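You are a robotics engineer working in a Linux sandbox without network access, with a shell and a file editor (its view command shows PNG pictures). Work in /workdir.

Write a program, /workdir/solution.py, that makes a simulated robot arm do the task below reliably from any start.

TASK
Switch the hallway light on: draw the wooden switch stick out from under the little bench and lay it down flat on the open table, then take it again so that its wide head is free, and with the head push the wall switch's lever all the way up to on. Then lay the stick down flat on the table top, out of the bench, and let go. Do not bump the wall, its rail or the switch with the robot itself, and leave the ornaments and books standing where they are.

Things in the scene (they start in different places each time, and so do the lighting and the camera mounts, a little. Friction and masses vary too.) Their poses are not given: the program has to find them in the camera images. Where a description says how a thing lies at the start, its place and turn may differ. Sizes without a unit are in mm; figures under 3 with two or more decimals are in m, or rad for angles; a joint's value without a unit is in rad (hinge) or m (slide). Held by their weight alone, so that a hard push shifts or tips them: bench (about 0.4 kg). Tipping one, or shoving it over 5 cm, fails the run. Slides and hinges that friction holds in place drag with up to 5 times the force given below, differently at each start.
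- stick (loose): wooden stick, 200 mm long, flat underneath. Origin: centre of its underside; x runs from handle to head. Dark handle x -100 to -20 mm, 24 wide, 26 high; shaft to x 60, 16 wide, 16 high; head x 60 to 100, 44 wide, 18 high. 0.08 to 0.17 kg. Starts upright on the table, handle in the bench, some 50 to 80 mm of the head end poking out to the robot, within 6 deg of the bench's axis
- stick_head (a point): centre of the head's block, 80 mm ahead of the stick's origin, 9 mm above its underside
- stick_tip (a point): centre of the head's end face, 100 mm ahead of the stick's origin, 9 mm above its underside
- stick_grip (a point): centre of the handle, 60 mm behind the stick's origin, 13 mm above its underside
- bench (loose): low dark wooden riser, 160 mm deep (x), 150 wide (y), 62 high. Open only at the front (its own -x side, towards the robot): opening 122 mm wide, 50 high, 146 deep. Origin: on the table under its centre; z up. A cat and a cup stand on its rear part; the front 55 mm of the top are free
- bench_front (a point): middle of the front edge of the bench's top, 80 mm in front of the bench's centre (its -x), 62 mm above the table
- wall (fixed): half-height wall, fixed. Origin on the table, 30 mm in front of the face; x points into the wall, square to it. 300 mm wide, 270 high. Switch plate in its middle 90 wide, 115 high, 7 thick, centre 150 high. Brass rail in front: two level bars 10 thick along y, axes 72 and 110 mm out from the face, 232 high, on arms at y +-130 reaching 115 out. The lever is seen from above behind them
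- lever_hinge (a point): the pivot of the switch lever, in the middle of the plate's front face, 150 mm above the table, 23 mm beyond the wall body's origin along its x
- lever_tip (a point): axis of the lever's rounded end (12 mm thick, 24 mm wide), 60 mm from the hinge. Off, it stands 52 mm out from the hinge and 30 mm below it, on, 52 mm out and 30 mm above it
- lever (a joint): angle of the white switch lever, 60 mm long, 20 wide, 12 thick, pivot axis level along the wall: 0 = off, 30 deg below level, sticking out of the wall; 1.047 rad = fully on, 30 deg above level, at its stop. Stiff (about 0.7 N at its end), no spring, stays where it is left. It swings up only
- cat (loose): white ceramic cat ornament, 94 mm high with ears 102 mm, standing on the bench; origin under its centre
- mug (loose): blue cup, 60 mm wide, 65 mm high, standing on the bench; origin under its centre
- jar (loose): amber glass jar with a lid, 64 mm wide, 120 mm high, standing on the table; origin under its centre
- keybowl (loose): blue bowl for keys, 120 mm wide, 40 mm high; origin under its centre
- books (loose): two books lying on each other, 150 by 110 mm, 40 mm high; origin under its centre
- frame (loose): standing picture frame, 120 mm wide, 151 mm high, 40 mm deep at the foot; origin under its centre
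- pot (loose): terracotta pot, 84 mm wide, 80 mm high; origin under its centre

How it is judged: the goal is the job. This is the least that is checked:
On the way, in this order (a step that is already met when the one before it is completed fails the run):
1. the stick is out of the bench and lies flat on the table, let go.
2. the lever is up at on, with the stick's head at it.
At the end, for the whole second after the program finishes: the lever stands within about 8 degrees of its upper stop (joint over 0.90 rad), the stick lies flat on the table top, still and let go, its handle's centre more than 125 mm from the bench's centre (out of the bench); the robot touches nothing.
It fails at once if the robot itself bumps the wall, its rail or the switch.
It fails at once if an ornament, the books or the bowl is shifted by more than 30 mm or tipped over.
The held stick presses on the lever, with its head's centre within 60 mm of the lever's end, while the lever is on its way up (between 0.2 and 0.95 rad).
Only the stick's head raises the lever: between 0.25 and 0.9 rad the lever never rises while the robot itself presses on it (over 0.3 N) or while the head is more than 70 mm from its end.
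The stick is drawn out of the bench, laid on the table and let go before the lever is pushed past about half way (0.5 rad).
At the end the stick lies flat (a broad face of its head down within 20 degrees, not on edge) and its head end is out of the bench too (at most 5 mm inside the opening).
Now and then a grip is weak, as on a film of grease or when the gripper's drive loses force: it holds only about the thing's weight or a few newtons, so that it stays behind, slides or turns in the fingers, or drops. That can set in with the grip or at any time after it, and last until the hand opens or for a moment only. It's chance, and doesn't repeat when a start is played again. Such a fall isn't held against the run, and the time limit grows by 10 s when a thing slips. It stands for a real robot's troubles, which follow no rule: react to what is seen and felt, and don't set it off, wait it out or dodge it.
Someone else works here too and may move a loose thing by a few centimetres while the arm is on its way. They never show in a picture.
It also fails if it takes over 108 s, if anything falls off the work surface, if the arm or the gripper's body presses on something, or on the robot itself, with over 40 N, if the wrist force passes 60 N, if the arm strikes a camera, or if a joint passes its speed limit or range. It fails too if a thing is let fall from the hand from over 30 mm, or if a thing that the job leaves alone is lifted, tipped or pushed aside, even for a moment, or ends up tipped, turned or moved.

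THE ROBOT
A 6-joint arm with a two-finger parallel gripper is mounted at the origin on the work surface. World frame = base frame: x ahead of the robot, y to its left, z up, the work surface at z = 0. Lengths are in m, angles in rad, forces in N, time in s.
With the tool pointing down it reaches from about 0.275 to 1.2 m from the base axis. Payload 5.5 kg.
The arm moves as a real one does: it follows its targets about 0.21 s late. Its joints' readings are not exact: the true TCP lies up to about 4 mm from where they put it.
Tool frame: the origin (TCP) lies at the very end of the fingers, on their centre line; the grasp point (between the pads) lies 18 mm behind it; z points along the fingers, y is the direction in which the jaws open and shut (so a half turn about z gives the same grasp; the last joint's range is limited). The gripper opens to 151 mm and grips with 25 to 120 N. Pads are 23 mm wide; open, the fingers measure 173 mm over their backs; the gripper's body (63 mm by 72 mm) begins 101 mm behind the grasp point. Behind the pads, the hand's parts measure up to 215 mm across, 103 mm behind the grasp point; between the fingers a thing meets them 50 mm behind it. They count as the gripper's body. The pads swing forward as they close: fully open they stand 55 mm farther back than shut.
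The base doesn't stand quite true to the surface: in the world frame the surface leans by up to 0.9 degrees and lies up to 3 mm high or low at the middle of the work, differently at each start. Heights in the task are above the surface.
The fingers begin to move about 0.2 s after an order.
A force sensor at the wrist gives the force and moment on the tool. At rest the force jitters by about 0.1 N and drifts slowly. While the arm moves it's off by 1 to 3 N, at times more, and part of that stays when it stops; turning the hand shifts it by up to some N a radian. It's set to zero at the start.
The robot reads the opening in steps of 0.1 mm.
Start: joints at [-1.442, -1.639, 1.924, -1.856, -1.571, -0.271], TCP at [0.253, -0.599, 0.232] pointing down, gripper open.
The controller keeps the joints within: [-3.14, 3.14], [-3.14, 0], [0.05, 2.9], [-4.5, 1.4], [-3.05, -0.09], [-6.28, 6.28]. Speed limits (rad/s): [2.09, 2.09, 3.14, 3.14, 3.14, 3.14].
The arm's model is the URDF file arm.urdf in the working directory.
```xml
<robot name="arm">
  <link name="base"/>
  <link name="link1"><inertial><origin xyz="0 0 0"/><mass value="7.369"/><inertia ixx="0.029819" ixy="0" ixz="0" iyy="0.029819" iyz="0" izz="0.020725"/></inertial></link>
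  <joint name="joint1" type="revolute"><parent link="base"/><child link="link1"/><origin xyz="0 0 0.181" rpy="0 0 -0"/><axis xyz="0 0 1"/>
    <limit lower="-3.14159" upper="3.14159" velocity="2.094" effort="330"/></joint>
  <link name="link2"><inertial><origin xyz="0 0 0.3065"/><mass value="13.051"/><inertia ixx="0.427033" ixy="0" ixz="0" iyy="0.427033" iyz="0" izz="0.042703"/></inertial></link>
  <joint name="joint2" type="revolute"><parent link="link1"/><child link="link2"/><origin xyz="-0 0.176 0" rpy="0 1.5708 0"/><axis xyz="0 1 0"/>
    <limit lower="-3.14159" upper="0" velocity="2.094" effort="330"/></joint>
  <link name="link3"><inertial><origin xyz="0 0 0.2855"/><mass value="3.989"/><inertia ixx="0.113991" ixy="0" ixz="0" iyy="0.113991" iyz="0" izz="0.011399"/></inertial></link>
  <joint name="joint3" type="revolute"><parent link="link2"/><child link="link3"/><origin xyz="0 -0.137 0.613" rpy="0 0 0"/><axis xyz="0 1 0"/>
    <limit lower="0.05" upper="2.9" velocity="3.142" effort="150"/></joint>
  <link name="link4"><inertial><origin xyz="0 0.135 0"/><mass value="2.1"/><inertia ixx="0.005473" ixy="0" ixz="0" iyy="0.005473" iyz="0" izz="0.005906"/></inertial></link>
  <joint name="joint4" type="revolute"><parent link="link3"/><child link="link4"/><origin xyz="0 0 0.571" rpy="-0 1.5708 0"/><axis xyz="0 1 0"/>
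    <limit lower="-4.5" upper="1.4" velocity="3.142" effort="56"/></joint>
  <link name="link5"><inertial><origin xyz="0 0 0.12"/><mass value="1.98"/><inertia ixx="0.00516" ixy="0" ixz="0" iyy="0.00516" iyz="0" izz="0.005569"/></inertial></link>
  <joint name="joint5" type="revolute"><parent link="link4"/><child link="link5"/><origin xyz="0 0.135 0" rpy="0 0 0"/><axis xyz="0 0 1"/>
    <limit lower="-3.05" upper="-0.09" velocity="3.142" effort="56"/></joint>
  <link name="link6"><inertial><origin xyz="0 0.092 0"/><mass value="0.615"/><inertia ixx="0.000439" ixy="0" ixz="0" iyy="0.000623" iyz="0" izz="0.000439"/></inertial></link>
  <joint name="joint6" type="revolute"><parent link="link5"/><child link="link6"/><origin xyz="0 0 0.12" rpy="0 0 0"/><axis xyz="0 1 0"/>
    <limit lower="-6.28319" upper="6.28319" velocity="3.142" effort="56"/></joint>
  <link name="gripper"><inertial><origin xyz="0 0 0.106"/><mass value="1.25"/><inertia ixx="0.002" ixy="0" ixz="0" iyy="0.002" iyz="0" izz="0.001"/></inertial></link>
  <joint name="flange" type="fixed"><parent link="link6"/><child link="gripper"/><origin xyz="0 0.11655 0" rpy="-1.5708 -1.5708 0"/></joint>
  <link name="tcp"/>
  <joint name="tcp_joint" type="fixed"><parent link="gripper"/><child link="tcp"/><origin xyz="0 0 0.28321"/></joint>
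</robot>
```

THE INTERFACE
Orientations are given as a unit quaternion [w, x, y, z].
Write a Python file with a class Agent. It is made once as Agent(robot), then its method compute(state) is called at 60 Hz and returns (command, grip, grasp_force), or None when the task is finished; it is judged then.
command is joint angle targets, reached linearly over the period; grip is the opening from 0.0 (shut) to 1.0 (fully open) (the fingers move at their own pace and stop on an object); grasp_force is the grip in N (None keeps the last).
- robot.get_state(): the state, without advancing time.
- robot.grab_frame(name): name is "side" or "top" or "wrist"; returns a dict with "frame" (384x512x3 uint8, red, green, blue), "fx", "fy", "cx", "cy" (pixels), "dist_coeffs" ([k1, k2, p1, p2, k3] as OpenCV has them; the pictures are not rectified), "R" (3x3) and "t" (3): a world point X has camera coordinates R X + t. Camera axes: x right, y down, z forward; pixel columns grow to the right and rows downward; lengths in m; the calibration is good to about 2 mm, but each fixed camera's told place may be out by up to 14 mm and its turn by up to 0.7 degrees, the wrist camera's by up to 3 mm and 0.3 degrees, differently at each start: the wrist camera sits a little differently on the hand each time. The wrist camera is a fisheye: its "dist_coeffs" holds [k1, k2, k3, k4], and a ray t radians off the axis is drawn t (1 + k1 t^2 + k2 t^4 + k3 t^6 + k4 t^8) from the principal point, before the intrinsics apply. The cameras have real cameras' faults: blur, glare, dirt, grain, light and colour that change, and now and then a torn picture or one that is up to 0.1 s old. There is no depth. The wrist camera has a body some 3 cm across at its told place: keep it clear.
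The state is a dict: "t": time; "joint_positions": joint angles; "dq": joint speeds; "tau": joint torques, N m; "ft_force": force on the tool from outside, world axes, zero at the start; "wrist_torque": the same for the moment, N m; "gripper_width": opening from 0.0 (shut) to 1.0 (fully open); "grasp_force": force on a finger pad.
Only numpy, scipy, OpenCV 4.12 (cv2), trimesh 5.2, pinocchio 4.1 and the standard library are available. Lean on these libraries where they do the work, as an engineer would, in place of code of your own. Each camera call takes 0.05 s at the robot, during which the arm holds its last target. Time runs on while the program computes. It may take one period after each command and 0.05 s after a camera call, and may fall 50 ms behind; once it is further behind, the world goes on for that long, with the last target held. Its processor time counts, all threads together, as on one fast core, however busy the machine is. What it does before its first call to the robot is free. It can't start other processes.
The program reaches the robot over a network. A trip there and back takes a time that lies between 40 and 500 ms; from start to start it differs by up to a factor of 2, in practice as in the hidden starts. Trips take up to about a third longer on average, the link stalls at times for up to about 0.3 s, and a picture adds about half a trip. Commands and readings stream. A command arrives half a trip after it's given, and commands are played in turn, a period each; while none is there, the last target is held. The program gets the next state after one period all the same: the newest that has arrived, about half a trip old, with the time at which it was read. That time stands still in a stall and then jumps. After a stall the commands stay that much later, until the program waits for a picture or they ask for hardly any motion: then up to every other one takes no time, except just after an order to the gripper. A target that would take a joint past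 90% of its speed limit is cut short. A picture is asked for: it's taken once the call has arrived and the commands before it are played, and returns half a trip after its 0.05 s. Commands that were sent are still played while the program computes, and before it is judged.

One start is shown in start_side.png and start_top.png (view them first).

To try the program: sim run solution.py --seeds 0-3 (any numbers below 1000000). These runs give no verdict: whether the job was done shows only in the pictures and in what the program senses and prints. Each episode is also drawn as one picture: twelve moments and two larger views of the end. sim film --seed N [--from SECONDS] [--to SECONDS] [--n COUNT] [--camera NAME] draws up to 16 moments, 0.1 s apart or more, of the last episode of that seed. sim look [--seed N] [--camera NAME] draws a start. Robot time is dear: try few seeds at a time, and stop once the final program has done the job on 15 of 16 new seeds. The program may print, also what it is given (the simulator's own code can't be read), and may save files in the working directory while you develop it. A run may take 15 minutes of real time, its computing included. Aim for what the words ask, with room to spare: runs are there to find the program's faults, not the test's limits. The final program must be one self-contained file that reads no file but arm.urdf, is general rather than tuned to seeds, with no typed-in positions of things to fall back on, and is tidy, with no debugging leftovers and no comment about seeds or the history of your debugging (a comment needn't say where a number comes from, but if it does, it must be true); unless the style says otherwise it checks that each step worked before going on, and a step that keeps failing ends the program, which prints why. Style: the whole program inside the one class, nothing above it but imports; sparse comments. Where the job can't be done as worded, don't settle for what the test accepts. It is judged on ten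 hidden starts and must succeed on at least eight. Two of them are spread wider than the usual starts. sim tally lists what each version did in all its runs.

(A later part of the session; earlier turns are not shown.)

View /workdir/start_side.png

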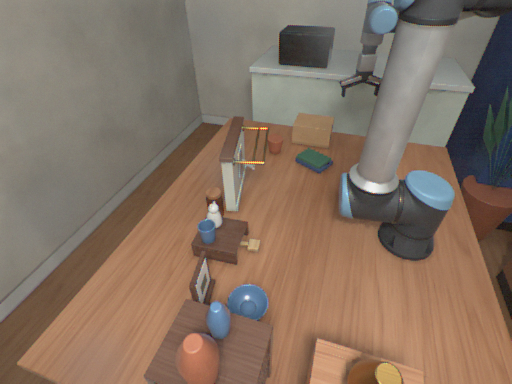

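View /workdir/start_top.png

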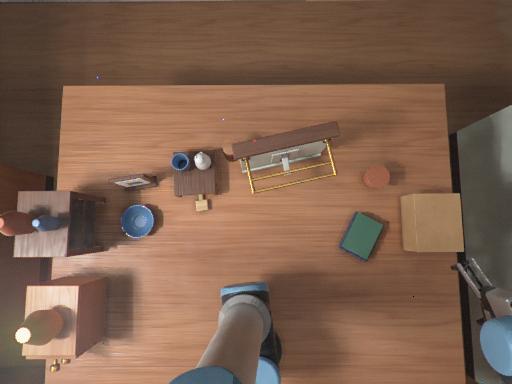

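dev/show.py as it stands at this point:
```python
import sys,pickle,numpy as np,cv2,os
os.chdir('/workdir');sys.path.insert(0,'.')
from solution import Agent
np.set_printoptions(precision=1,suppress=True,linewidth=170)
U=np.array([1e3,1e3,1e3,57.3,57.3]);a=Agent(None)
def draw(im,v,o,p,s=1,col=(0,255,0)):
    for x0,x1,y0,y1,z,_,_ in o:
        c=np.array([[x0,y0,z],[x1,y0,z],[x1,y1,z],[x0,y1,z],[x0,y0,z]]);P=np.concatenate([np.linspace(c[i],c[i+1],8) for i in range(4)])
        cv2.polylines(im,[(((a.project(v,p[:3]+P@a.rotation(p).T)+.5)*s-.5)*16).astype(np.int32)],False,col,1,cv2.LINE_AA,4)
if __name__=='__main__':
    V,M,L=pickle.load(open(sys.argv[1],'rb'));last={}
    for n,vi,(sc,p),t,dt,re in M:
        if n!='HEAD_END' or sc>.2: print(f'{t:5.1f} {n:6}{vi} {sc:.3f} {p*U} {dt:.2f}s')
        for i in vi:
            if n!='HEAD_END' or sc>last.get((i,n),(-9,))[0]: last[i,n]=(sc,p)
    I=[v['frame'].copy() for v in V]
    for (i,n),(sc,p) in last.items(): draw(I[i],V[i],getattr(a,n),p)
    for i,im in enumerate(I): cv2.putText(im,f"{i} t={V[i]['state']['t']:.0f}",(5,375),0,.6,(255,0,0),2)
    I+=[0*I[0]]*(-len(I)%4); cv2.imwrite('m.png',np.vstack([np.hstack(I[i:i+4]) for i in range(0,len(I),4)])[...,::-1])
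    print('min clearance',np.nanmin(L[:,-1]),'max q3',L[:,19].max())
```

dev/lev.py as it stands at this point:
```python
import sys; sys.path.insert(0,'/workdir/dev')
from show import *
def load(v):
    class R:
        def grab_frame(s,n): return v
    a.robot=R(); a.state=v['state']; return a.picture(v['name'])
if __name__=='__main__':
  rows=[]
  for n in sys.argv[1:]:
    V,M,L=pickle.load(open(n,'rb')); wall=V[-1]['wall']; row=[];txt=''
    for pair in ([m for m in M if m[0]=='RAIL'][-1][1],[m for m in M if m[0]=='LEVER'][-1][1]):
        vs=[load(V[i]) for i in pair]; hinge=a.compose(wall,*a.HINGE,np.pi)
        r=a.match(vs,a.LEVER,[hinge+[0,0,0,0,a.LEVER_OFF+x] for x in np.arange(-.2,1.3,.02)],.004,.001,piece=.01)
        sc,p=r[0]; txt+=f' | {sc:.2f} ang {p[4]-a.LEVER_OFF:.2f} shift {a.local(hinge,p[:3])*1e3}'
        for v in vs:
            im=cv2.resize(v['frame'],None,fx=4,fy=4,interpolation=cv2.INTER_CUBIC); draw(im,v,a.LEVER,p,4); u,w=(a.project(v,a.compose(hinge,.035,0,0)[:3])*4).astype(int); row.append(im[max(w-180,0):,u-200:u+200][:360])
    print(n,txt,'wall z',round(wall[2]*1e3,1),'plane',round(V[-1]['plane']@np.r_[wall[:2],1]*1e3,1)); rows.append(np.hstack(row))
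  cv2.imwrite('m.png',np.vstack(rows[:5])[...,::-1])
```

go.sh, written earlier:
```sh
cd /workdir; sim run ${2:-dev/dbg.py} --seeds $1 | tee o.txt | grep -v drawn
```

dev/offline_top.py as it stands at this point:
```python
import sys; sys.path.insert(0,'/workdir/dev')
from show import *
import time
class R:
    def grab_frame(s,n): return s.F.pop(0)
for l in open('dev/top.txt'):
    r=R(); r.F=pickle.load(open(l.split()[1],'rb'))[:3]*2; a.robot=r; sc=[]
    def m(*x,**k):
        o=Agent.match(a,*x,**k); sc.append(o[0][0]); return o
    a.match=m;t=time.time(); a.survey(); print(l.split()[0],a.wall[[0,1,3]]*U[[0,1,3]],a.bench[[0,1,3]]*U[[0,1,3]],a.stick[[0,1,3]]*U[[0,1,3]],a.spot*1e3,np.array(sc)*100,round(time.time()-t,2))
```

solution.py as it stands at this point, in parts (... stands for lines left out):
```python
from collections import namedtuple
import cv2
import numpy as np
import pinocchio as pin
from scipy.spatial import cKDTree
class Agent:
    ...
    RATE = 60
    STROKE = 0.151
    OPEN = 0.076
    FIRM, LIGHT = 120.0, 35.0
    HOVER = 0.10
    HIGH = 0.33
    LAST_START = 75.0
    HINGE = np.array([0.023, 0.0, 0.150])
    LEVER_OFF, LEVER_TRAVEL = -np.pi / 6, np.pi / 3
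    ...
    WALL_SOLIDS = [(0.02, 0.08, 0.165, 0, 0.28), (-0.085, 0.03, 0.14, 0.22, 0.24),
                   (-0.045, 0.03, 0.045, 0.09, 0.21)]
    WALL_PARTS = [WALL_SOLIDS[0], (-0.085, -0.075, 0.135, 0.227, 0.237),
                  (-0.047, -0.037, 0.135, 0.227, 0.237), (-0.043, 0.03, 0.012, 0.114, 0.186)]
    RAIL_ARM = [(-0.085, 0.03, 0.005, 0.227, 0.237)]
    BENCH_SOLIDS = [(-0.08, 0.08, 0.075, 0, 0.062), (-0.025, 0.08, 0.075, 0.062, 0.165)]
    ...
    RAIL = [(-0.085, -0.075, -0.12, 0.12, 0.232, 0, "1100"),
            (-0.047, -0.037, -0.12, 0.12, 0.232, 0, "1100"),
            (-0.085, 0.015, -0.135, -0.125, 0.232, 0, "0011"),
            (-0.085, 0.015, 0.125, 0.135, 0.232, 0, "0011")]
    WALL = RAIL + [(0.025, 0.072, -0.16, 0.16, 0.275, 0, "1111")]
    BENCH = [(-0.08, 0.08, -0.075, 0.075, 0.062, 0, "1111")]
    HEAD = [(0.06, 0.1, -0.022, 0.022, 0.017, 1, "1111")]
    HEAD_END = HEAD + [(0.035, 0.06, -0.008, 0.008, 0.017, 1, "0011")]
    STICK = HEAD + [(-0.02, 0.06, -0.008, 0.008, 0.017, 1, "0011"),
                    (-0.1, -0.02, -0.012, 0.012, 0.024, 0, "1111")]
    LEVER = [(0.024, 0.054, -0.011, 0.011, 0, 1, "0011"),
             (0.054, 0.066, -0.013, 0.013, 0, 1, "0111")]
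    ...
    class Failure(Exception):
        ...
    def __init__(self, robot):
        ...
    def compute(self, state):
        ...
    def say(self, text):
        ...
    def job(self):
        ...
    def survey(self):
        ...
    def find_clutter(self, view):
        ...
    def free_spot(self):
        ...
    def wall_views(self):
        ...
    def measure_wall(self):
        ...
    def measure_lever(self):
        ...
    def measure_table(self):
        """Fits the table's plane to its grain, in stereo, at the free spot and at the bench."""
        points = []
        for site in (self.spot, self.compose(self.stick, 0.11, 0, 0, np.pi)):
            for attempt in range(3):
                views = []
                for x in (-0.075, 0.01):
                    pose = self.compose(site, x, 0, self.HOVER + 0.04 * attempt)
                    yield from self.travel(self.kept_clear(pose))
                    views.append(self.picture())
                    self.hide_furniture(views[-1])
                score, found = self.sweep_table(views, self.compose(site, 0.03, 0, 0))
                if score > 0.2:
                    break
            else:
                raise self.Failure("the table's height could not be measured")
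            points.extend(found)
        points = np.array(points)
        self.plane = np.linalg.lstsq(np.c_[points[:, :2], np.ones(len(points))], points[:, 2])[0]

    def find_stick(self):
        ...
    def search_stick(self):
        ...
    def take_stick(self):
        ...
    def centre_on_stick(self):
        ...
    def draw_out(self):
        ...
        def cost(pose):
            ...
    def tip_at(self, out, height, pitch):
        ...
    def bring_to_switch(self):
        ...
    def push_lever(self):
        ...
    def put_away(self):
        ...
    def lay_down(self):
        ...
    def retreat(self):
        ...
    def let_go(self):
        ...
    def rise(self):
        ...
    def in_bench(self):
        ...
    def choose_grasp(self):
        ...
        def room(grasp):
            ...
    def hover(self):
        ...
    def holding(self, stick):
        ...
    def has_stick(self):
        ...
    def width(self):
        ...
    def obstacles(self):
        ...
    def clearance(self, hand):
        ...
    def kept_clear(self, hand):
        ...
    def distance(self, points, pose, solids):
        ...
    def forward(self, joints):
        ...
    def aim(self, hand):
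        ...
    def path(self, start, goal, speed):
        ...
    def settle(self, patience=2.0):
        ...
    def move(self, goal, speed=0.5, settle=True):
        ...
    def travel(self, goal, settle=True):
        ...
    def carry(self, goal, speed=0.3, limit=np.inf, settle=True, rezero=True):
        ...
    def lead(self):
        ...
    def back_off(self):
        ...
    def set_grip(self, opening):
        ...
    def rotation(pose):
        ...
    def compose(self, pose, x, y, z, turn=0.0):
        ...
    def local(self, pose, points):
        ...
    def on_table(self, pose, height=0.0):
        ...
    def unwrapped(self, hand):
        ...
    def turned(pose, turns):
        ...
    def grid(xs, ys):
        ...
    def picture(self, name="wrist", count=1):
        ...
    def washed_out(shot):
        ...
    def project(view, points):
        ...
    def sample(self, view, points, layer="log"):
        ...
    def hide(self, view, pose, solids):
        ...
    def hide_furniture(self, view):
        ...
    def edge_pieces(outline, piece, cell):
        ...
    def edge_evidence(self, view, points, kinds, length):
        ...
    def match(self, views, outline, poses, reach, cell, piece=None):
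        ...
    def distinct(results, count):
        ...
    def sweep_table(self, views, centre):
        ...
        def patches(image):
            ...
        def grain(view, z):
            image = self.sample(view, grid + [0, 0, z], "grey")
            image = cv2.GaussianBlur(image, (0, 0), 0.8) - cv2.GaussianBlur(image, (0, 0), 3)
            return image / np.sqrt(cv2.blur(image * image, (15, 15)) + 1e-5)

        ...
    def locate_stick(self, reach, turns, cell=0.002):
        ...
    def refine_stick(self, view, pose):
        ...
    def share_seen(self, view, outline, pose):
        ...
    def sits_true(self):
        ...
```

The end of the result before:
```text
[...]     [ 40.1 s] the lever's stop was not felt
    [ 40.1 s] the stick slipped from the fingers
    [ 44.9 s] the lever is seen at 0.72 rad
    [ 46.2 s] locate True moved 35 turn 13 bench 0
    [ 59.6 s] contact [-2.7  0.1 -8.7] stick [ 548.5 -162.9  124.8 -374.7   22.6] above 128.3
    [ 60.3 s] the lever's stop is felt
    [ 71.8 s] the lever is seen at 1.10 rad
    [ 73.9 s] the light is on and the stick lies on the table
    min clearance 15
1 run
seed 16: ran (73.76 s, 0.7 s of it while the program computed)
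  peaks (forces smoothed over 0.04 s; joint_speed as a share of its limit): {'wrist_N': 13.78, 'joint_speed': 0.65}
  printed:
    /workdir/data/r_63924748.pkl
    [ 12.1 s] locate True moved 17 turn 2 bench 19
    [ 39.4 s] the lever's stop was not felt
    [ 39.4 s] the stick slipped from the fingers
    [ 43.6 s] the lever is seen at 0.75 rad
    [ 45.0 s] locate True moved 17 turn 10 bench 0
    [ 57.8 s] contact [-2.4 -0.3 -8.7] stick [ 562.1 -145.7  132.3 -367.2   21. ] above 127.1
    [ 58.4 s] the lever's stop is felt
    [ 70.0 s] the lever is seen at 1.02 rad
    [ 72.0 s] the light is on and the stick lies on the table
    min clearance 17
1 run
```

```bash
cd /workdir; sim run solution.py --seeds 2000-2007 | tee f1.txt
```

```text
seed 2000: ran (55.66 s, 0.7 s of it while the program computed)
  peaks (forces smoothed over 0.04 s; joint_speed as a share of its limit): {'wrist_N': 20.99, 'joint_speed': 0.64}
  printed:
    [ 19.3 s] the stick is drawn out
    [ 41.8 s] the lever's stop is felt
    [ 51.8 s] the lever is seen at 1.00 rad
    [ 54.0 s] the light is on and the stick lies on the table
seed 2001: ran (61.03 s, 0.7 s of it while the program computed)
  peaks (forces smoothed over 0.04 s; joint_speed as a share of its limit): {'wrist_N': 15.41, 'joint_speed': 0.69}
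  printed:
    [ 23.2 s] the stick is drawn out
    [ 46.9 s] the lever's stop is felt
    [ 57.1 s] the lever is seen at 0.97 rad
    [ 59.3 s] the light is on and the stick lies on the table
seed 2002: ran (58.02 s, 0.76 s of it while the program computed)
  peaks (forces smoothed over 0.04 s; joint_speed as a share of its limit): {'wrist_N': 15.59, 'joint_speed': 0.64}
  printed:
    [ 20.3 s] the stick is drawn out
    [ 44.0 s] the lever's stop is felt
    [ 54.1 s] the lever is seen at 1.12 rad
    [ 56.3 s] the light is on and the stick lies on the table
seed 2003: ran (57.65 s, 0.78 s of it while the program computed)
  peaks (forces smoothed over 0.04 s; joint_speed as a share of its limit): {'wrist_N': 17.12, 'joint_speed': 0.66}
  printed:
    [ 19.9 s] the stick is drawn out
    [ 43.2 s] the lever's stop is felt
    [ 53.6 s] the lever is seen at 1.12 rad
    [ 56.0 s] the light is on and the stick lies on the table
seed 2004: ran (57.68 s, 0.68 s of it while the program computed)
  peaks (forces smoothed over 0.04 s; joint_speed as a share of its limit): {'wrist_N': 23.01, 'joint_speed': 0.66}
  printed:
    [ 20.1 s] the stick is drawn out
    [ 43.6 s] the lever's stop is felt
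    [ 53.7 s] the lever is seen at 1.10 rad
    [ 56.0 s] the light is on and the stick lies on the table
seed 2005: ran (55.8 s, 0.74 s of it while the program computed)
  peaks (forces smoothed over 0.04 s; joint_speed as a share of its limit): {'wrist_N': 15.7, 'joint_speed': 0.63}
  printed:
    [ 18.5 s] the stick is drawn out
    [ 41.8 s] the lever's stop is felt
    [ 52.0 s] the lever is seen at 1.10 rad
    [ 54.2 s] the light is on and the stick lies on the table
seed 2006: ran (19.36 s, 0.55 s of it while the program computed)
  peaks (forces smoothed over 0.04 s; joint_speed as a share of its limit): {'wrist_N': 3.28, 'joint_speed': 0.49}
  printed:
    [ 17.6 s] giving up: the table's height could not be measured
seed 2007: ran (62.83 s, 0.73 s of it while the program computed)
  peaks (forces smoothed over 0.04 s; joint_speed as a share of its limit): {'wrist_N': 15.27, 'joint_speed': 0.66}
  printed:
    [ 21.8 s] the stick is drawn out
    [ 46.1 s] the lever's stop is felt
    [ 58.5 s] the lever is seen at 1.15 rad
    [ 61.0 s] the light is on and the stick lies on the table
seed 2000 drawn, picture: /workdir/pics/film_61_2000.png
seed 2001 drawn, picture: /workdir/pics/film_61_2001.png
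seed 2002 drawn, picture: /workdir/pics/film_61_2002.png
seed 2003 drawn, picture: /workdir/pics/film_61_2003.png
seed 2004 drawn, picture: /workdir/pics/film_61_2004.png
seed 2005 drawn, picture: /workdir/pics/film_61_2005.png
seed 2006 drawn, picture: /workdir/pics/film_61_2006.png
seed 2007 drawn, picture: /workdir/pics/film_61_2007.png
8 run
```

```bash
cd /workdir; bash dev/go.sh 2006; python3 dev/show.py $(grep -o '/workdir/data/r_.*pkl' o.txt) | head -12
```

View /workdir/m.png

```text
seed 2006: ran (19.35 s, 0.61 s of it while the program computed)
  peaks (forces smoothed over 0.04 s; joint_speed as a share of its limit): {'wrist_N': 3.25, 'joint_speed': 0.49}
  printed:
    /workdir/data/r_61677988.pkl
    [ 11.6 s] plane 0.18 at [558.  187.6  -1.1] slopes [-6.  3.]
    [ 14.4 s] plane 0.17 at [559.5 185.7   0.1] slopes [-6.  0.]
    [ 17.6 s] plane 0.09 at [559.7 183.6  -1.4] slopes [15. 12.]
    [ 17.6 s] giving up: the table's height could not be measured
    min clearance 46
1 run
  0.0 WALL  [0] 0.203 [ 660.3 -216.3    0.    -9.     0. ] 0.19s
  0.0 BENCH [0] 0.240 [688.7 176.9   0.   -6.    0. ] 0.08s
  0.0 HEAD_END[0] 0.375 [651.8 179.2   0.  177.    0. ] 0.00s
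  0.0 HEAD_END[0] 0.277 [649.6 165.5   0.  165.    0. ] 0.00s
  4.8 RAIL  [1, 2] 0.191 [ 648.9 -212.1    0.   -10.5    0. ] 0.02s
  4.8 RAIL  [1, 2] 0.130 [ 649.2 -210.2    3.   -10.5    0. ] 0.04s
  4.8 RAIL  [1, 2] 0.152 [ 650.4 -209.3    3.    -9.5    0. ] 0.02s
  4.8 RAIL  [1, 2] 0.158 [ 650.4 -209.3    2.    -9.5    0. ] 0.04s
  4.8 RAIL  [1, 2] 0.158 [ 650.4 -209.3    2.    -9.5    0. ] 0.02s
min clearance 0.04624698142684555 max q3 2.5077606923002116
```

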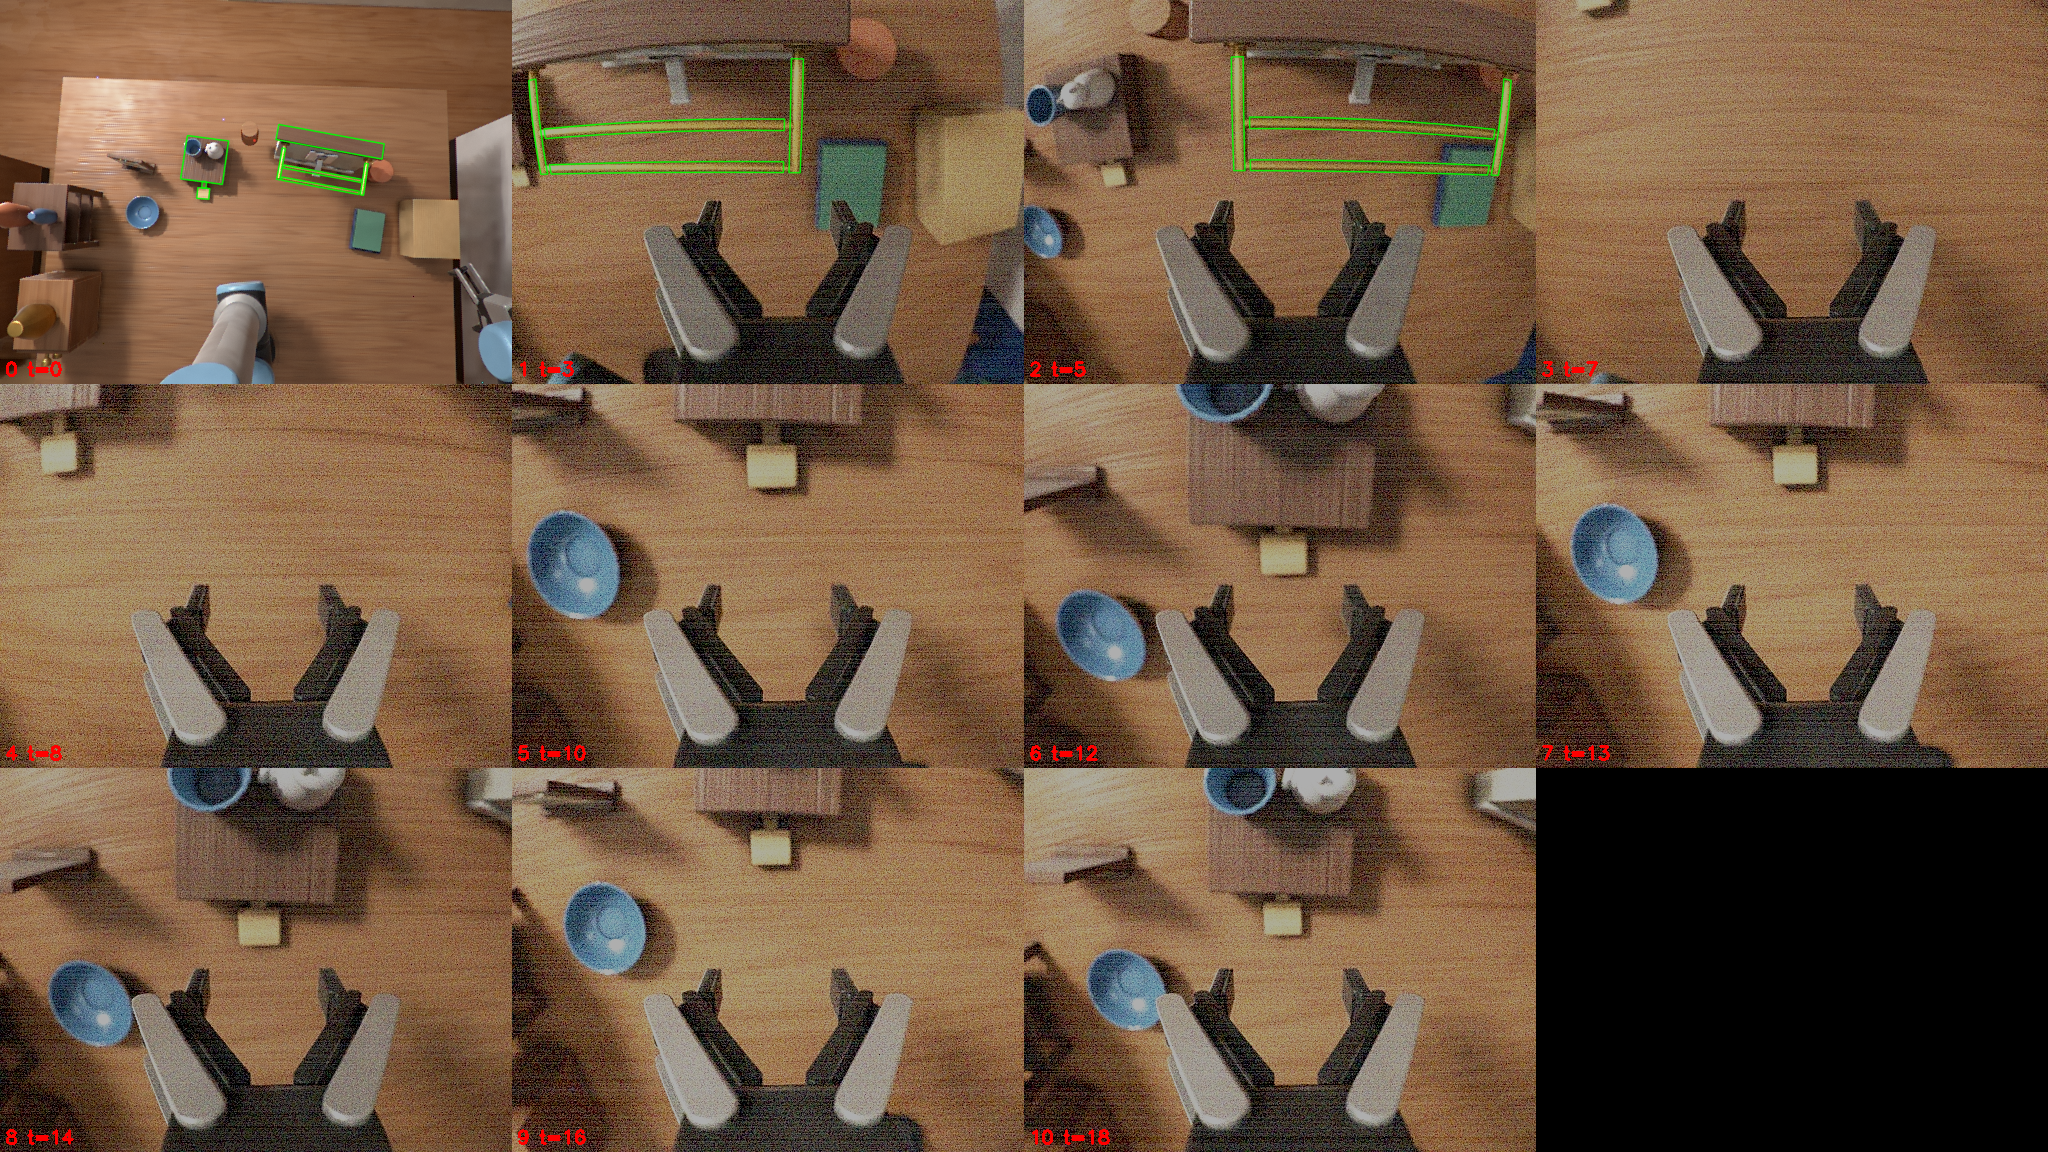

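```bash
cd /workdir; cat > dev/pl.py <<'E'
import sys,glob; sys.path.insert(0,'/workdir/dev')
from lev import *
src=open('solution.py').read()
old="cv2.GaussianBlur(image, (0, 0), 0.8) - cv2.GaussianBlur(image, (0, 0), 3)"
for new in (old,"cv2.GaussianBlur(image, (0, 0), 2.5, sigmaY=0.9) - cv2.GaussianBlur(image, (0, 0), 3.5)"):
  ns={};exec(src.replace(old,new),ns); a.__class__=ns['Agent'];P=[];N=[];Z=[]
  for n in sorted(glob.glob('data/r_*')):
    V,M,L=pickle.load(open(n,'rb'))
    if len(V)<7 or abs(V[3]['hand'][3])>1e-9: continue
    for i in ((3,5,7,9) if '6167' in n else (3,5)):
        vs=[load(V[i]),load(V[i+1])];a.bench=V[i]['bench'];a.wall=V[i]['wall']
        for v in vs:a.hide_furniture(v)
        c=a.compose(V[i+1]['hand'],.02,0,0); s,p=a.sweep_table(vs,c);P.append(round(float(s),2));Z.append(p[:,2].mean()*1e3)
        if '6167' in n: print(i,round(s,2),Z[-1])
        vs[1]['t']=vs[1]['t']+vs[1]['R']@[.025,0,0];N.append(round(float(a.sweep_table(vs,c)[0]),2))
  print(sorted(P)[:10],sorted(N)[::-3],np.array(Z))
E
python3 dev/pl.py
```

```text
3 0.41 -1.17752233862795
5 0.18 -1.1040347831556654
7 0.17 0.07462883810649923
9 0.09 -1.3823122504834093
[0.09, 0.13, 0.17, 0.18, 0.37, 0.41, 0.48, 0.48, 0.52, 0.52] [0.24, 0.15, 0.14, 0.11, 0.1, 0.09, 0.09, 0.08, 0.07, 0.07, 0.06, 0.06, 0.04, 0.04] [ 0.7  0.   1.7  1.1  3.7  2.3  0.7 -0.   2.1 -0.2 -4.5 -2.4  6.9  6.   0.1 -0.6 -2.9  0.1 -1.2 -1.1  0.1 -1.4 -0.7  1.4  1.1  3.1  6.1  5.  -3.2 -3.2  1.3  1.8 -2.9
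 -2.2  3.7  3.1  2.   4.8  2.4  3.3 -5.4  1.1]
3 0.63 -1.1550446772559009
5 0.26 -0.7457830970732239
7 0.24 -1.066948203343692
9 0.17 -1.3823122504834093
[0.13, 0.17, 0.24, 0.26, 0.36, 0.46, 0.47, 0.5, 0.51, 0.51] [0.25, 0.16, 0.14, 0.12, 0.1, 0.09, 0.08, 0.08, 0.08, 0.07, 0.06, 0.06, 0.05, 0.04] [ 1.1  0.4  1.6  1.1  3.7  2.3  0.7  0.3  2.1  0.2 -4.5 -1.9  6.9  5.9  0.1 -0.6 -2.9 -0.2 -1.2 -0.7 -1.1 -1.4 -0.7  1.4  1.1  3.1  6.1  4.9 -3.2 -3.2  1.3  1.8 -2.9
 -2.2  3.7  3.2  2.   5.2  2.7  3.3 -5.5  1. ]
```

```bash
cd /workdir; python3 - <<'E'
s=open('solution.py').read()
def R(a,b):
    global s
    assert s.count(a)==1,a
    s=s.replace(a,b)
def B(a,b,new):
    global s
    i=s.index(a);j=s.index(b,i); s=s[:i]+new+s[j:]
R("cv2.GaussianBlur(image, (0, 0), 0.8) - cv2.GaussianBlur(image, (0, 0), 3)","cv2.GaussianBlur(image, (0, 0), 2.5, sigmaY=0.9) - cv2.GaussianBlur(image, (0, 0), 3.5)")
B("            for attempt in range(3):","        points = np.array(points)",'''            for back, count in ((0, 1), (0.025, 3)):
                views = []
                for x in (-0.075, 0.01):
                    yield from self.travel(self.kept_clear(self.compose(site, x - back, 0, self.HOVER)))
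                    views.append(self.picture(count=count))
                    self.hide_furniture(views[-1])
                score, found = self.sweep_table(views, self.compose(site, 0.03 - back, 0, 0))
                if score > 0.2:
                    points.extend(found)
                    break
        if not points:
            raise self.Failure("the table's height could not be measured")
''')
open('solution.py','w').write(s)
E
awk 'length>110' solution.py; bash dev/go.sh 2006;  python3 dev/show.py $(grep -o '/workdir/data/r_.*pkl' o.txt) | grep -E "LEVER|HEAD |BENCH"
```

```text
seed 2006: ran (57.21 s, 0.74 s of it while the program computed)
  peaks (forces smoothed over 0.04 s; joint_speed as a share of its limit): {'wrist_N': 15.48, 'joint_speed': 0.62}
  printed:
    /workdir/data/r_61677988.pkl
    [ 11.7 s] plane 0.28 at [558.  187.6  -1.2] slopes [-3. -3.]
    [ 12.7 s] locate True moved 19 turn 1 bench 17
    [ 41.9 s] contact [-3.1 -0.4 -8.6] stick [ 549.8 -192.8  130.1   -9.5   22.6] above 132.2
    [ 42.6 s] the lever's stop is felt
    [ 48.0 s] contact [-1.3  0.1  4.8] stick [430.  -20.   -2.1  -9.5   0. ] above 0.1
    [ 53.3 s] the lever is seen at 1.05 rad
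    [ 55.4 s] the light is on and the stick lies on the table
    min clearance 15
1 run
  0.0 BENCH [0] 0.240 [688.7 176.9   0.   -6.    0. ] 0.10s
 12.7 BENCH [7] 0.151 [674.4 186.9  -0.7  -4.    0. ] 0.01s
 12.7 HEAD  [7] 0.348 [634.2 187.5  -1.2 178.    0. ] 0.00s
 12.7 HEAD  [7] 0.131 [633.3 208.6  -1.2 193.    0. ] 0.00s
 12.7 HEAD  [7] 0.131 [630.4 157.1  -1.2 155.    0. ] 0.00s
 27.0 HEAD  [9] 0.378 [ 450.3  188.6   -1.8 -183.     0. ] 0.00s
 27.0 HEAD  [9] 0.075 [ 430.3  190.2   -1.9 -183.     0. ] 0.00s
 53.3 LEVER [12, 13] 0.402 [ 672.7 -214.4  152.   170.5   30.2] 0.03s
 55.4 HEAD  [14] 0.392 [432.1 -14.9  -1.9 -10.5   0. ] 0.00s
 55.4 HEAD  [14] 0.001 [428.  -36.1  -2.  -10.5   0. ] 0.00s
```

```bash
cd /workdir; sim run solution.py --seeds 3000-3007 | tee f1.txt | grep -v drawn
```

```text
seed 3000: ran (57.59 s, 0.77 s of it while the program computed)
  peaks (forces smoothed over 0.04 s; joint_speed as a share of its limit): {'wrist_N': 13.87, 'joint_speed': 0.68}
  printed:
    [ 43.2 s] the lever's stop is felt
    [ 53.7 s] the lever is seen at 1.15 rad
    [ 55.9 s] the light is on and the stick lies on the table
seed 3001: ran (55.49 s, 0.66 s of it while the program computed)
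  peaks (forces smoothed over 0.04 s; joint_speed as a share of its limit): {'wrist_N': 26.22, 'joint_speed': 0.67}
  printed:
    [ 41.5 s] the lever's stop is felt
    [ 51.8 s] the lever is seen at 1.10 rad
    [ 53.9 s] the light is on and the stick lies on the table
seed 3002: ran (57.81 s, 0.77 s of it while the program computed)
  peaks (forces smoothed over 0.04 s; joint_speed as a share of its limit): {'wrist_N': 13.69, 'joint_speed': 0.67}
  printed:
    [ 43.4 s] the lever's stop is felt
    [ 53.9 s] the lever is seen at 1.10 rad
    [ 56.1 s] the light is on and the stick lies on the table
seed 3003: ran (54.39 s, 0.7 s of it while the program computed)
  peaks (forces smoothed over 0.04 s; joint_speed as a share of its limit): {'wrist_N': 14.71, 'joint_speed': 0.62}
  printed:
    [ 40.9 s] the lever's stop is felt
    [ 50.7 s] the lever is seen at 1.10 rad
    [ 52.8 s] the light is on and the stick lies on the table
seed 3004: ran (57.77 s, 0.82 s of it while the program computed)
  peaks (forces smoothed over 0.04 s; joint_speed as a share of its limit): {'wrist_N': 16.42, 'joint_speed': 0.63}
  printed:
    [ 43.0 s] the lever's stop is felt
    [ 53.6 s] the lever is seen at 1.10 rad
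    [ 56.0 s] the light is on and the stick lies on the table
seed 3005: ran (60.08 s, 0.72 s of it while the program computed)
  peaks (forces smoothed over 0.04 s; joint_speed as a share of its limit): {'wrist_N': 20.96, 'joint_speed': 0.68}
  printed:
    [ 45.2 s] the lever's stop is felt
    [ 56.0 s] the lever is seen at 1.05 rad
    [ 58.4 s] the light is on and the stick lies on the table
seed 3006: ran (59.81 s, 0.71 s of it while the program computed)
  peaks (forces smoothed over 0.04 s; joint_speed as a share of its limit): {'wrist_N': 22.53, 'joint_speed': 0.68}
  printed:
    [ 44.6 s] the lever's stop is felt
    [ 55.7 s] the lever is seen at 1.12 rad
    [ 58.0 s] the light is on and the stick lies on the table
seed 3007: ran (55.16 s, 0.78 s of it while the program computed)
  peaks (forces smoothed over 0.04 s; joint_speed as a share of its limit): {'wrist_N': 13.98, 'joint_speed': 0.65}
  printed:
    [ 41.6 s] the lever's stop is felt
    [ 51.5 s] the lever is seen at 1.05 rad
    [ 53.6 s] the light is on and the stick lies on the table
8 run
```

```bash
cd /workdir; sim run solution.py --seeds 3008-3015 | tee f2.txt | grep -vE "drawn, pic"; python3 - <<'E'
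import cv2,re,numpy as np
P=re.findall(r'picture: (\S+)',open('f1.txt').read()+open('f2.txt').read());I=[]
for p in P:
    m=cv2.imread(p); t=cv2.resize(m[:225,:300],(300,225)); e=cv2.resize(m[675:],(600,225)); cv2.putText(e,p[-8:-4],(5,215),0,.7,(0,255,255),2); I.append(np.hstack([t,m[450:675,900:],cv2.resize(m[675:,600:],(300,225))[:, :0],e])[:, :1200])
I=[np.hstack([i[:,:600],i[:,600:]]) for i in I]
cv2.imwrite('m.png',np.vstack(I[:8]));cv2.imwrite('m2.png',np.vstack(I[8:]))
E
```

View /workdir/m.png

View /workdir/m2.png

```text
seed 3008: ran (59.05 s, 0.85 s of it while the program computed)
  peaks (forces smoothed over 0.04 s; joint_speed as a share of its limit): {'wrist_N': 15.39, 'joint_speed': 0.62}
  printed:
    [ 20.5 s] the stick is drawn out
    [ 44.2 s] the lever's stop is felt
    [ 55.0 s] the lever is seen at 1.07 rad
    [ 57.2 s] the light is on and the stick lies on the table
seed 3009: ran (57.84 s, 0.84 s of it while the program computed)
  peaks (forces smoothed over 0.04 s; joint_speed as a share of its limit): {'wrist_N': 19.32, 'joint_speed': 0.64}
  printed:
    [ 19.2 s] the stick is drawn out
    [ 41.8 s] the lever's stop is felt
    [ 52.9 s] the lever is seen at 1.10 rad
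    [ 55.3 s] the light is on and the stick lies on the table
seed 3010: ran (60.04 s, 0.78 s of it while the program computed)
  peaks (forces smoothed over 0.04 s; joint_speed as a share of its limit): {'wrist_N': 31.72, 'joint_speed': 0.69}
  printed:
    [ 22.8 s] the stick is drawn out
    [ 45.1 s] the lever's stop is felt
    [ 55.9 s] the lever is seen at 1.07 rad
    [ 58.3 s] the light is on and the stick lies on the table
seed 3011: ran (59.79 s, 0.78 s of it while the program computed)
  peaks (forces smoothed over 0.04 s; joint_speed as a share of its limit): {'wrist_N': 15.79, 'joint_speed': 0.62}
  printed:
    [ 20.5 s] the stick is drawn out
    [ 44.8 s] the lever's stop is felt
    [ 55.7 s] the lever is seen at 1.12 rad
    [ 58.0 s] the light is on and the stick lies on the table
seed 3012: ran (57.38 s, 0.82 s of it while the program computed)
  peaks (forces smoothed over 0.04 s; joint_speed as a share of its limit): {'wrist_N': 20.56, 'joint_speed': 0.67}
  printed:
    [ 20.0 s] the stick is drawn out
    [ 42.9 s] the lever's stop is felt
    [ 53.1 s] the lever is seen at 1.02 rad
    [ 55.7 s] the light is on and the stick lies on the table
seed 3013: ran (58.84 s, 0.68 s of it while the program computed)
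  peaks (forces smoothed over 0.04 s; joint_speed as a share of its limit): {'wrist_N': 27.26, 'joint_speed': 0.67}
  printed:
    [ 20.8 s] the stick is drawn out
    [ 44.9 s] the lever's stop is felt
    [ 54.9 s] the lever is seen at 1.12 rad
    [ 57.2 s] the light is on and the stick lies on the table
seed 3014: ran (56.1 s, 0.78 s of it while the program computed)
  peaks (forces smoothed over 0.04 s; joint_speed as a share of its limit): {'wrist_N': 19.48, 'joint_speed': 0.67}
  printed:
    [ 19.5 s] the stick is drawn out
    [ 42.4 s] the lever's stop is felt
    [ 52.4 s] the lever is seen at 1.12 rad
    [ 54.5 s] the light is on and the stick lies on the table
seed 3015: ran (58.08 s, 0.8 s of it while the program computed)
  peaks (forces smoothed over 0.04 s; joint_speed as a share of its limit): {'wrist_N': 14.6, 'joint_speed': 0.68}
  printed:
    [ 20.6 s] the stick is drawn out
    [ 43.5 s] the lever's stop is felt
    [ 54.0 s] the lever is seen at 1.02 rad
    [ 56.4 s] the light is on and the stick lies on the table
8 run
```

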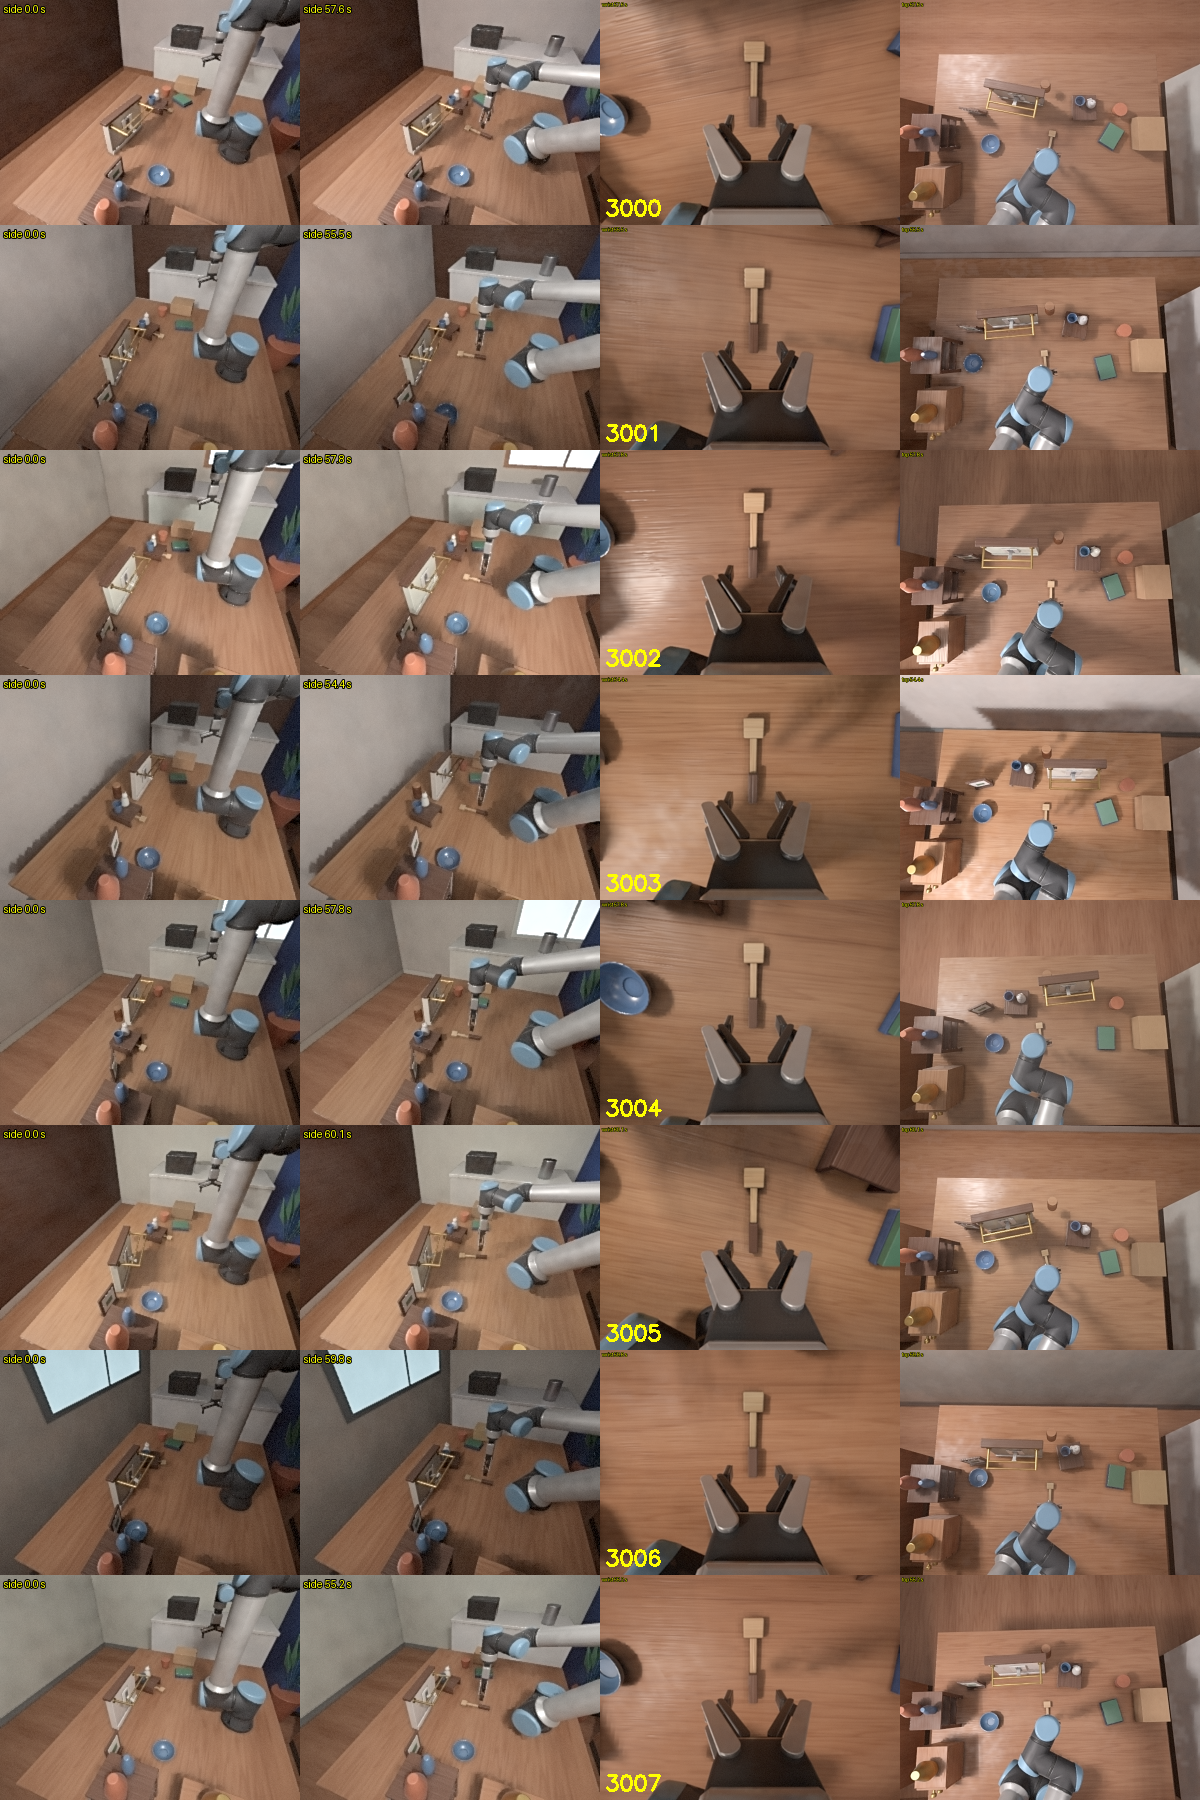

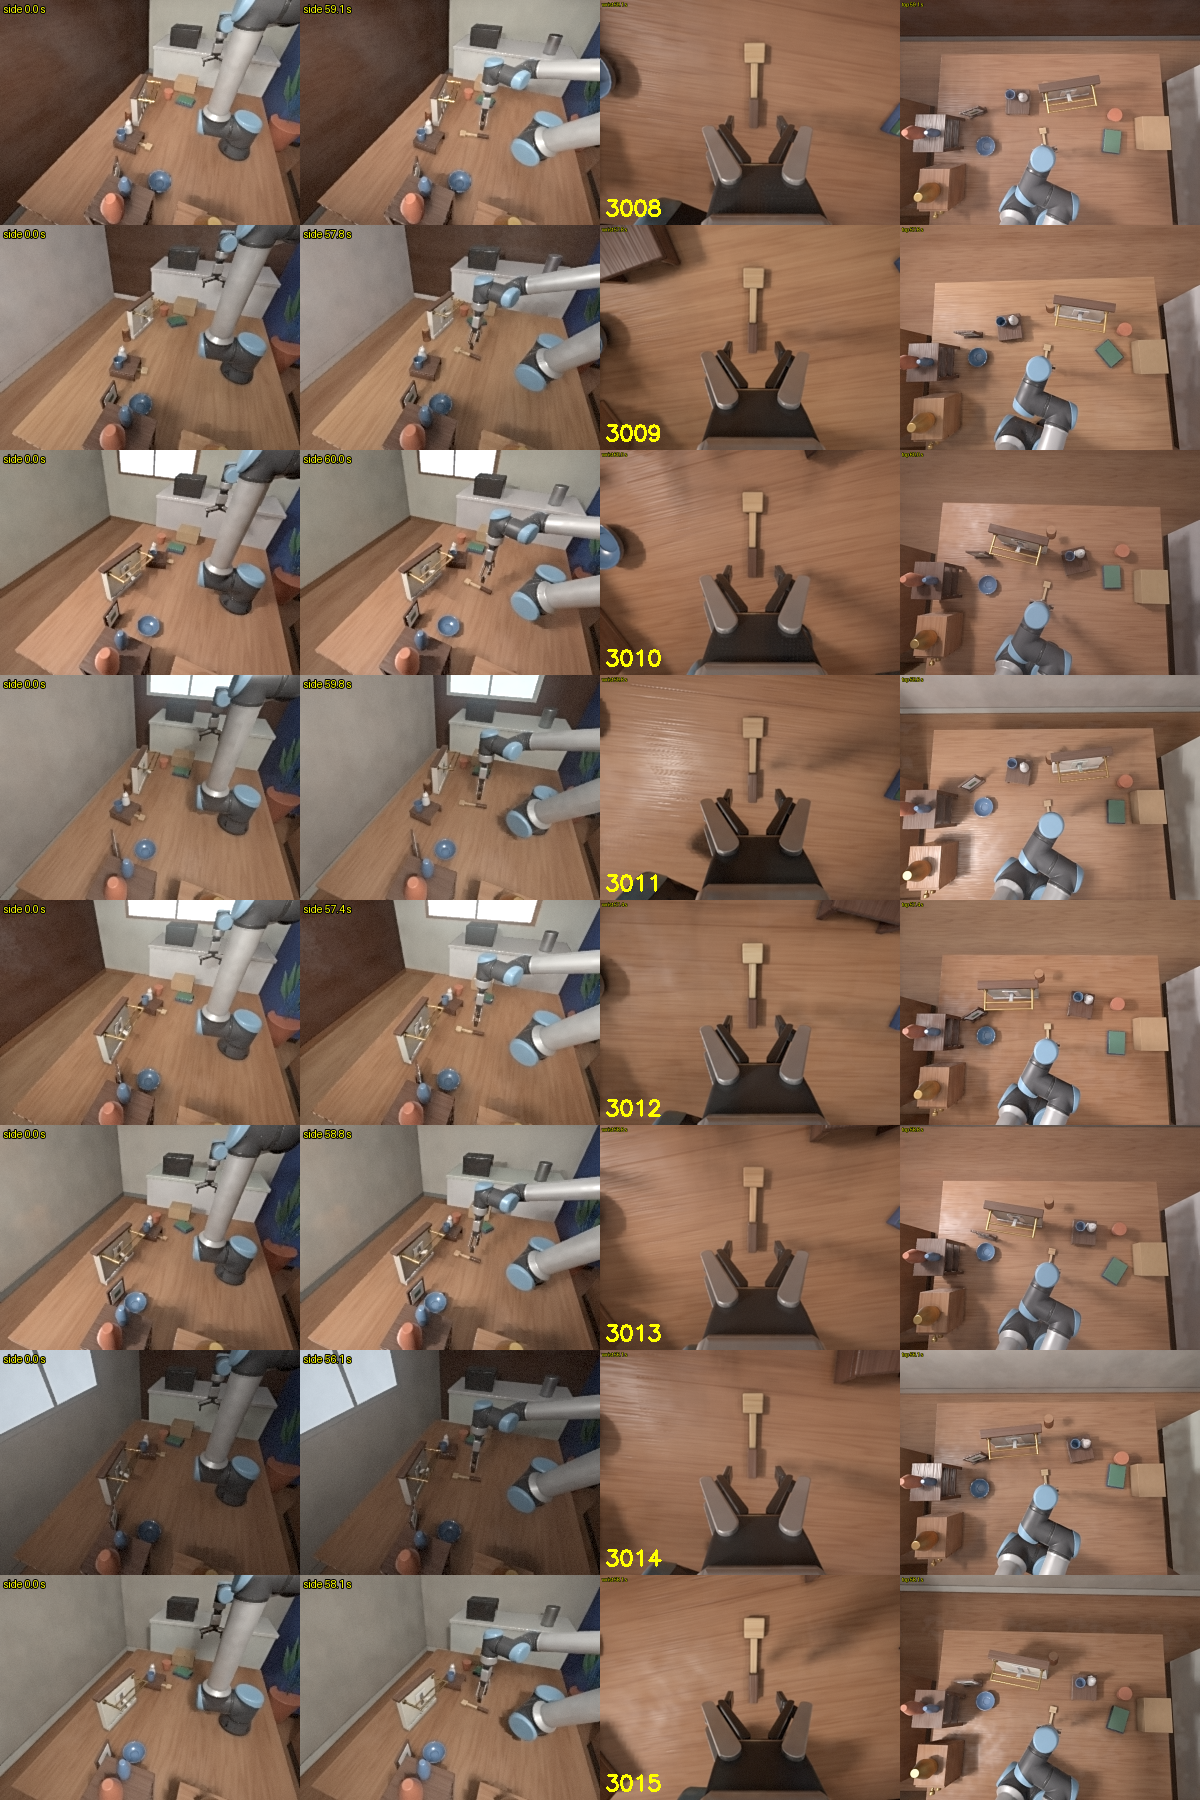

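```bash
cd /workdir; sim tally | tail -30; grep -n "#" solution.py; grep -niE "seed|debug|pickle|open\(" solution.py; wc -l solution.py; grep -c "slipped" f1.txt f2.txt
```

```text
versions 1-3: 20 runs
version 4, dev/ex2.py: 5 runs, on seeds 0-1,5-6,11; peak wrist force 3 N, highest fall 0 mm, largest shift of a thing to be left alone 0 mm
version 5, dev/dbg.py: 6 runs, on seeds 0-2,5,11; peak wrist force 35 N, highest fall 1 mm, largest shift of a thing to be left alone 0 mm
version 6, dev/dbg.py: 6 runs, on seeds 3-4,6-9; peak wrist force 21 N, highest fall 22 mm, largest shift of a thing to be left alone 0 mm
version 7, dev/f_drop_push.py: 1 runs, on seeds 6; peak wrist force 16 N, highest fall 64 mm, largest shift of a thing to be left alone 0 mm
version 8, dev/f_pivot_push.py: 1 runs, on seeds 9; peak wrist force 14 N, highest fall 0 mm, largest shift of a thing to be left alone 0 mm
version 9, dev/f_relock_push.py: 1 runs, on seeds 10; peak wrist force 26 N, highest fall 0 mm, largest shift of a thing to be left alone 0 mm
version 10, dev/f_drop_draw.py: 1 runs, on seeds 12; peak wrist force 15 N, highest fall 3 mm, largest shift of a thing to be left alone 0 mm
version 11, dev/f_sag.py: 1 runs, on seeds 13; peak wrist force 23 N, highest fall 0 mm, largest shift of a thing to be left alone 0 mm
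version 12, dev/f_drop_push.py: 5 runs, on seeds 14-16; peak wrist force 19 N, highest fall 70 mm, largest shift of a thing to be left alone 0 mm
version 13, dev/dbg.py: 8 runs, on seeds 100-105,2006; peak wrist force 26 N, highest fall 0 mm, largest shift of a thing to be left alone 0 mm
version 14, solution.py: 8 runs, on seeds 2000-2007; peak wrist force 23 N, highest fall 0 mm, largest shift of a thing to be left alone 0 mm
version 15, solution.py as it stands: 16 runs, on seeds 3000-3015; peak wrist force 32 N, highest fall 0 mm, largest shift of a thing to be left alone 0 mm
26:    # Solids as (x0, x1, half width, z0, z1) in their owner's frame.
34:    # Outlines as level rectangles (x0, x1, y0, y1, z, shade, sides). Shade is 1 for a part
35:    # lighter than what lies around it, else 0; the sides to match are those at x0, x1, y0, y1.
49:    # Place along the stick, the hand's turn against it, the width there, the TCP's height.
90:    # The job
111:            # Sight alone is less sure than sight and feel, so it does only as a last resort.
220:            # The second viewpoint takes in more and gets away from glare.
323:        # An eased grip lets a stick that hangs askew swing level when it meets the table.
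354:    # Grasps and clearances
415:    # Motion
506:    # Geometry
535:    # Vision
736 solution.py
f1.txt:0
f2.txt:0
```

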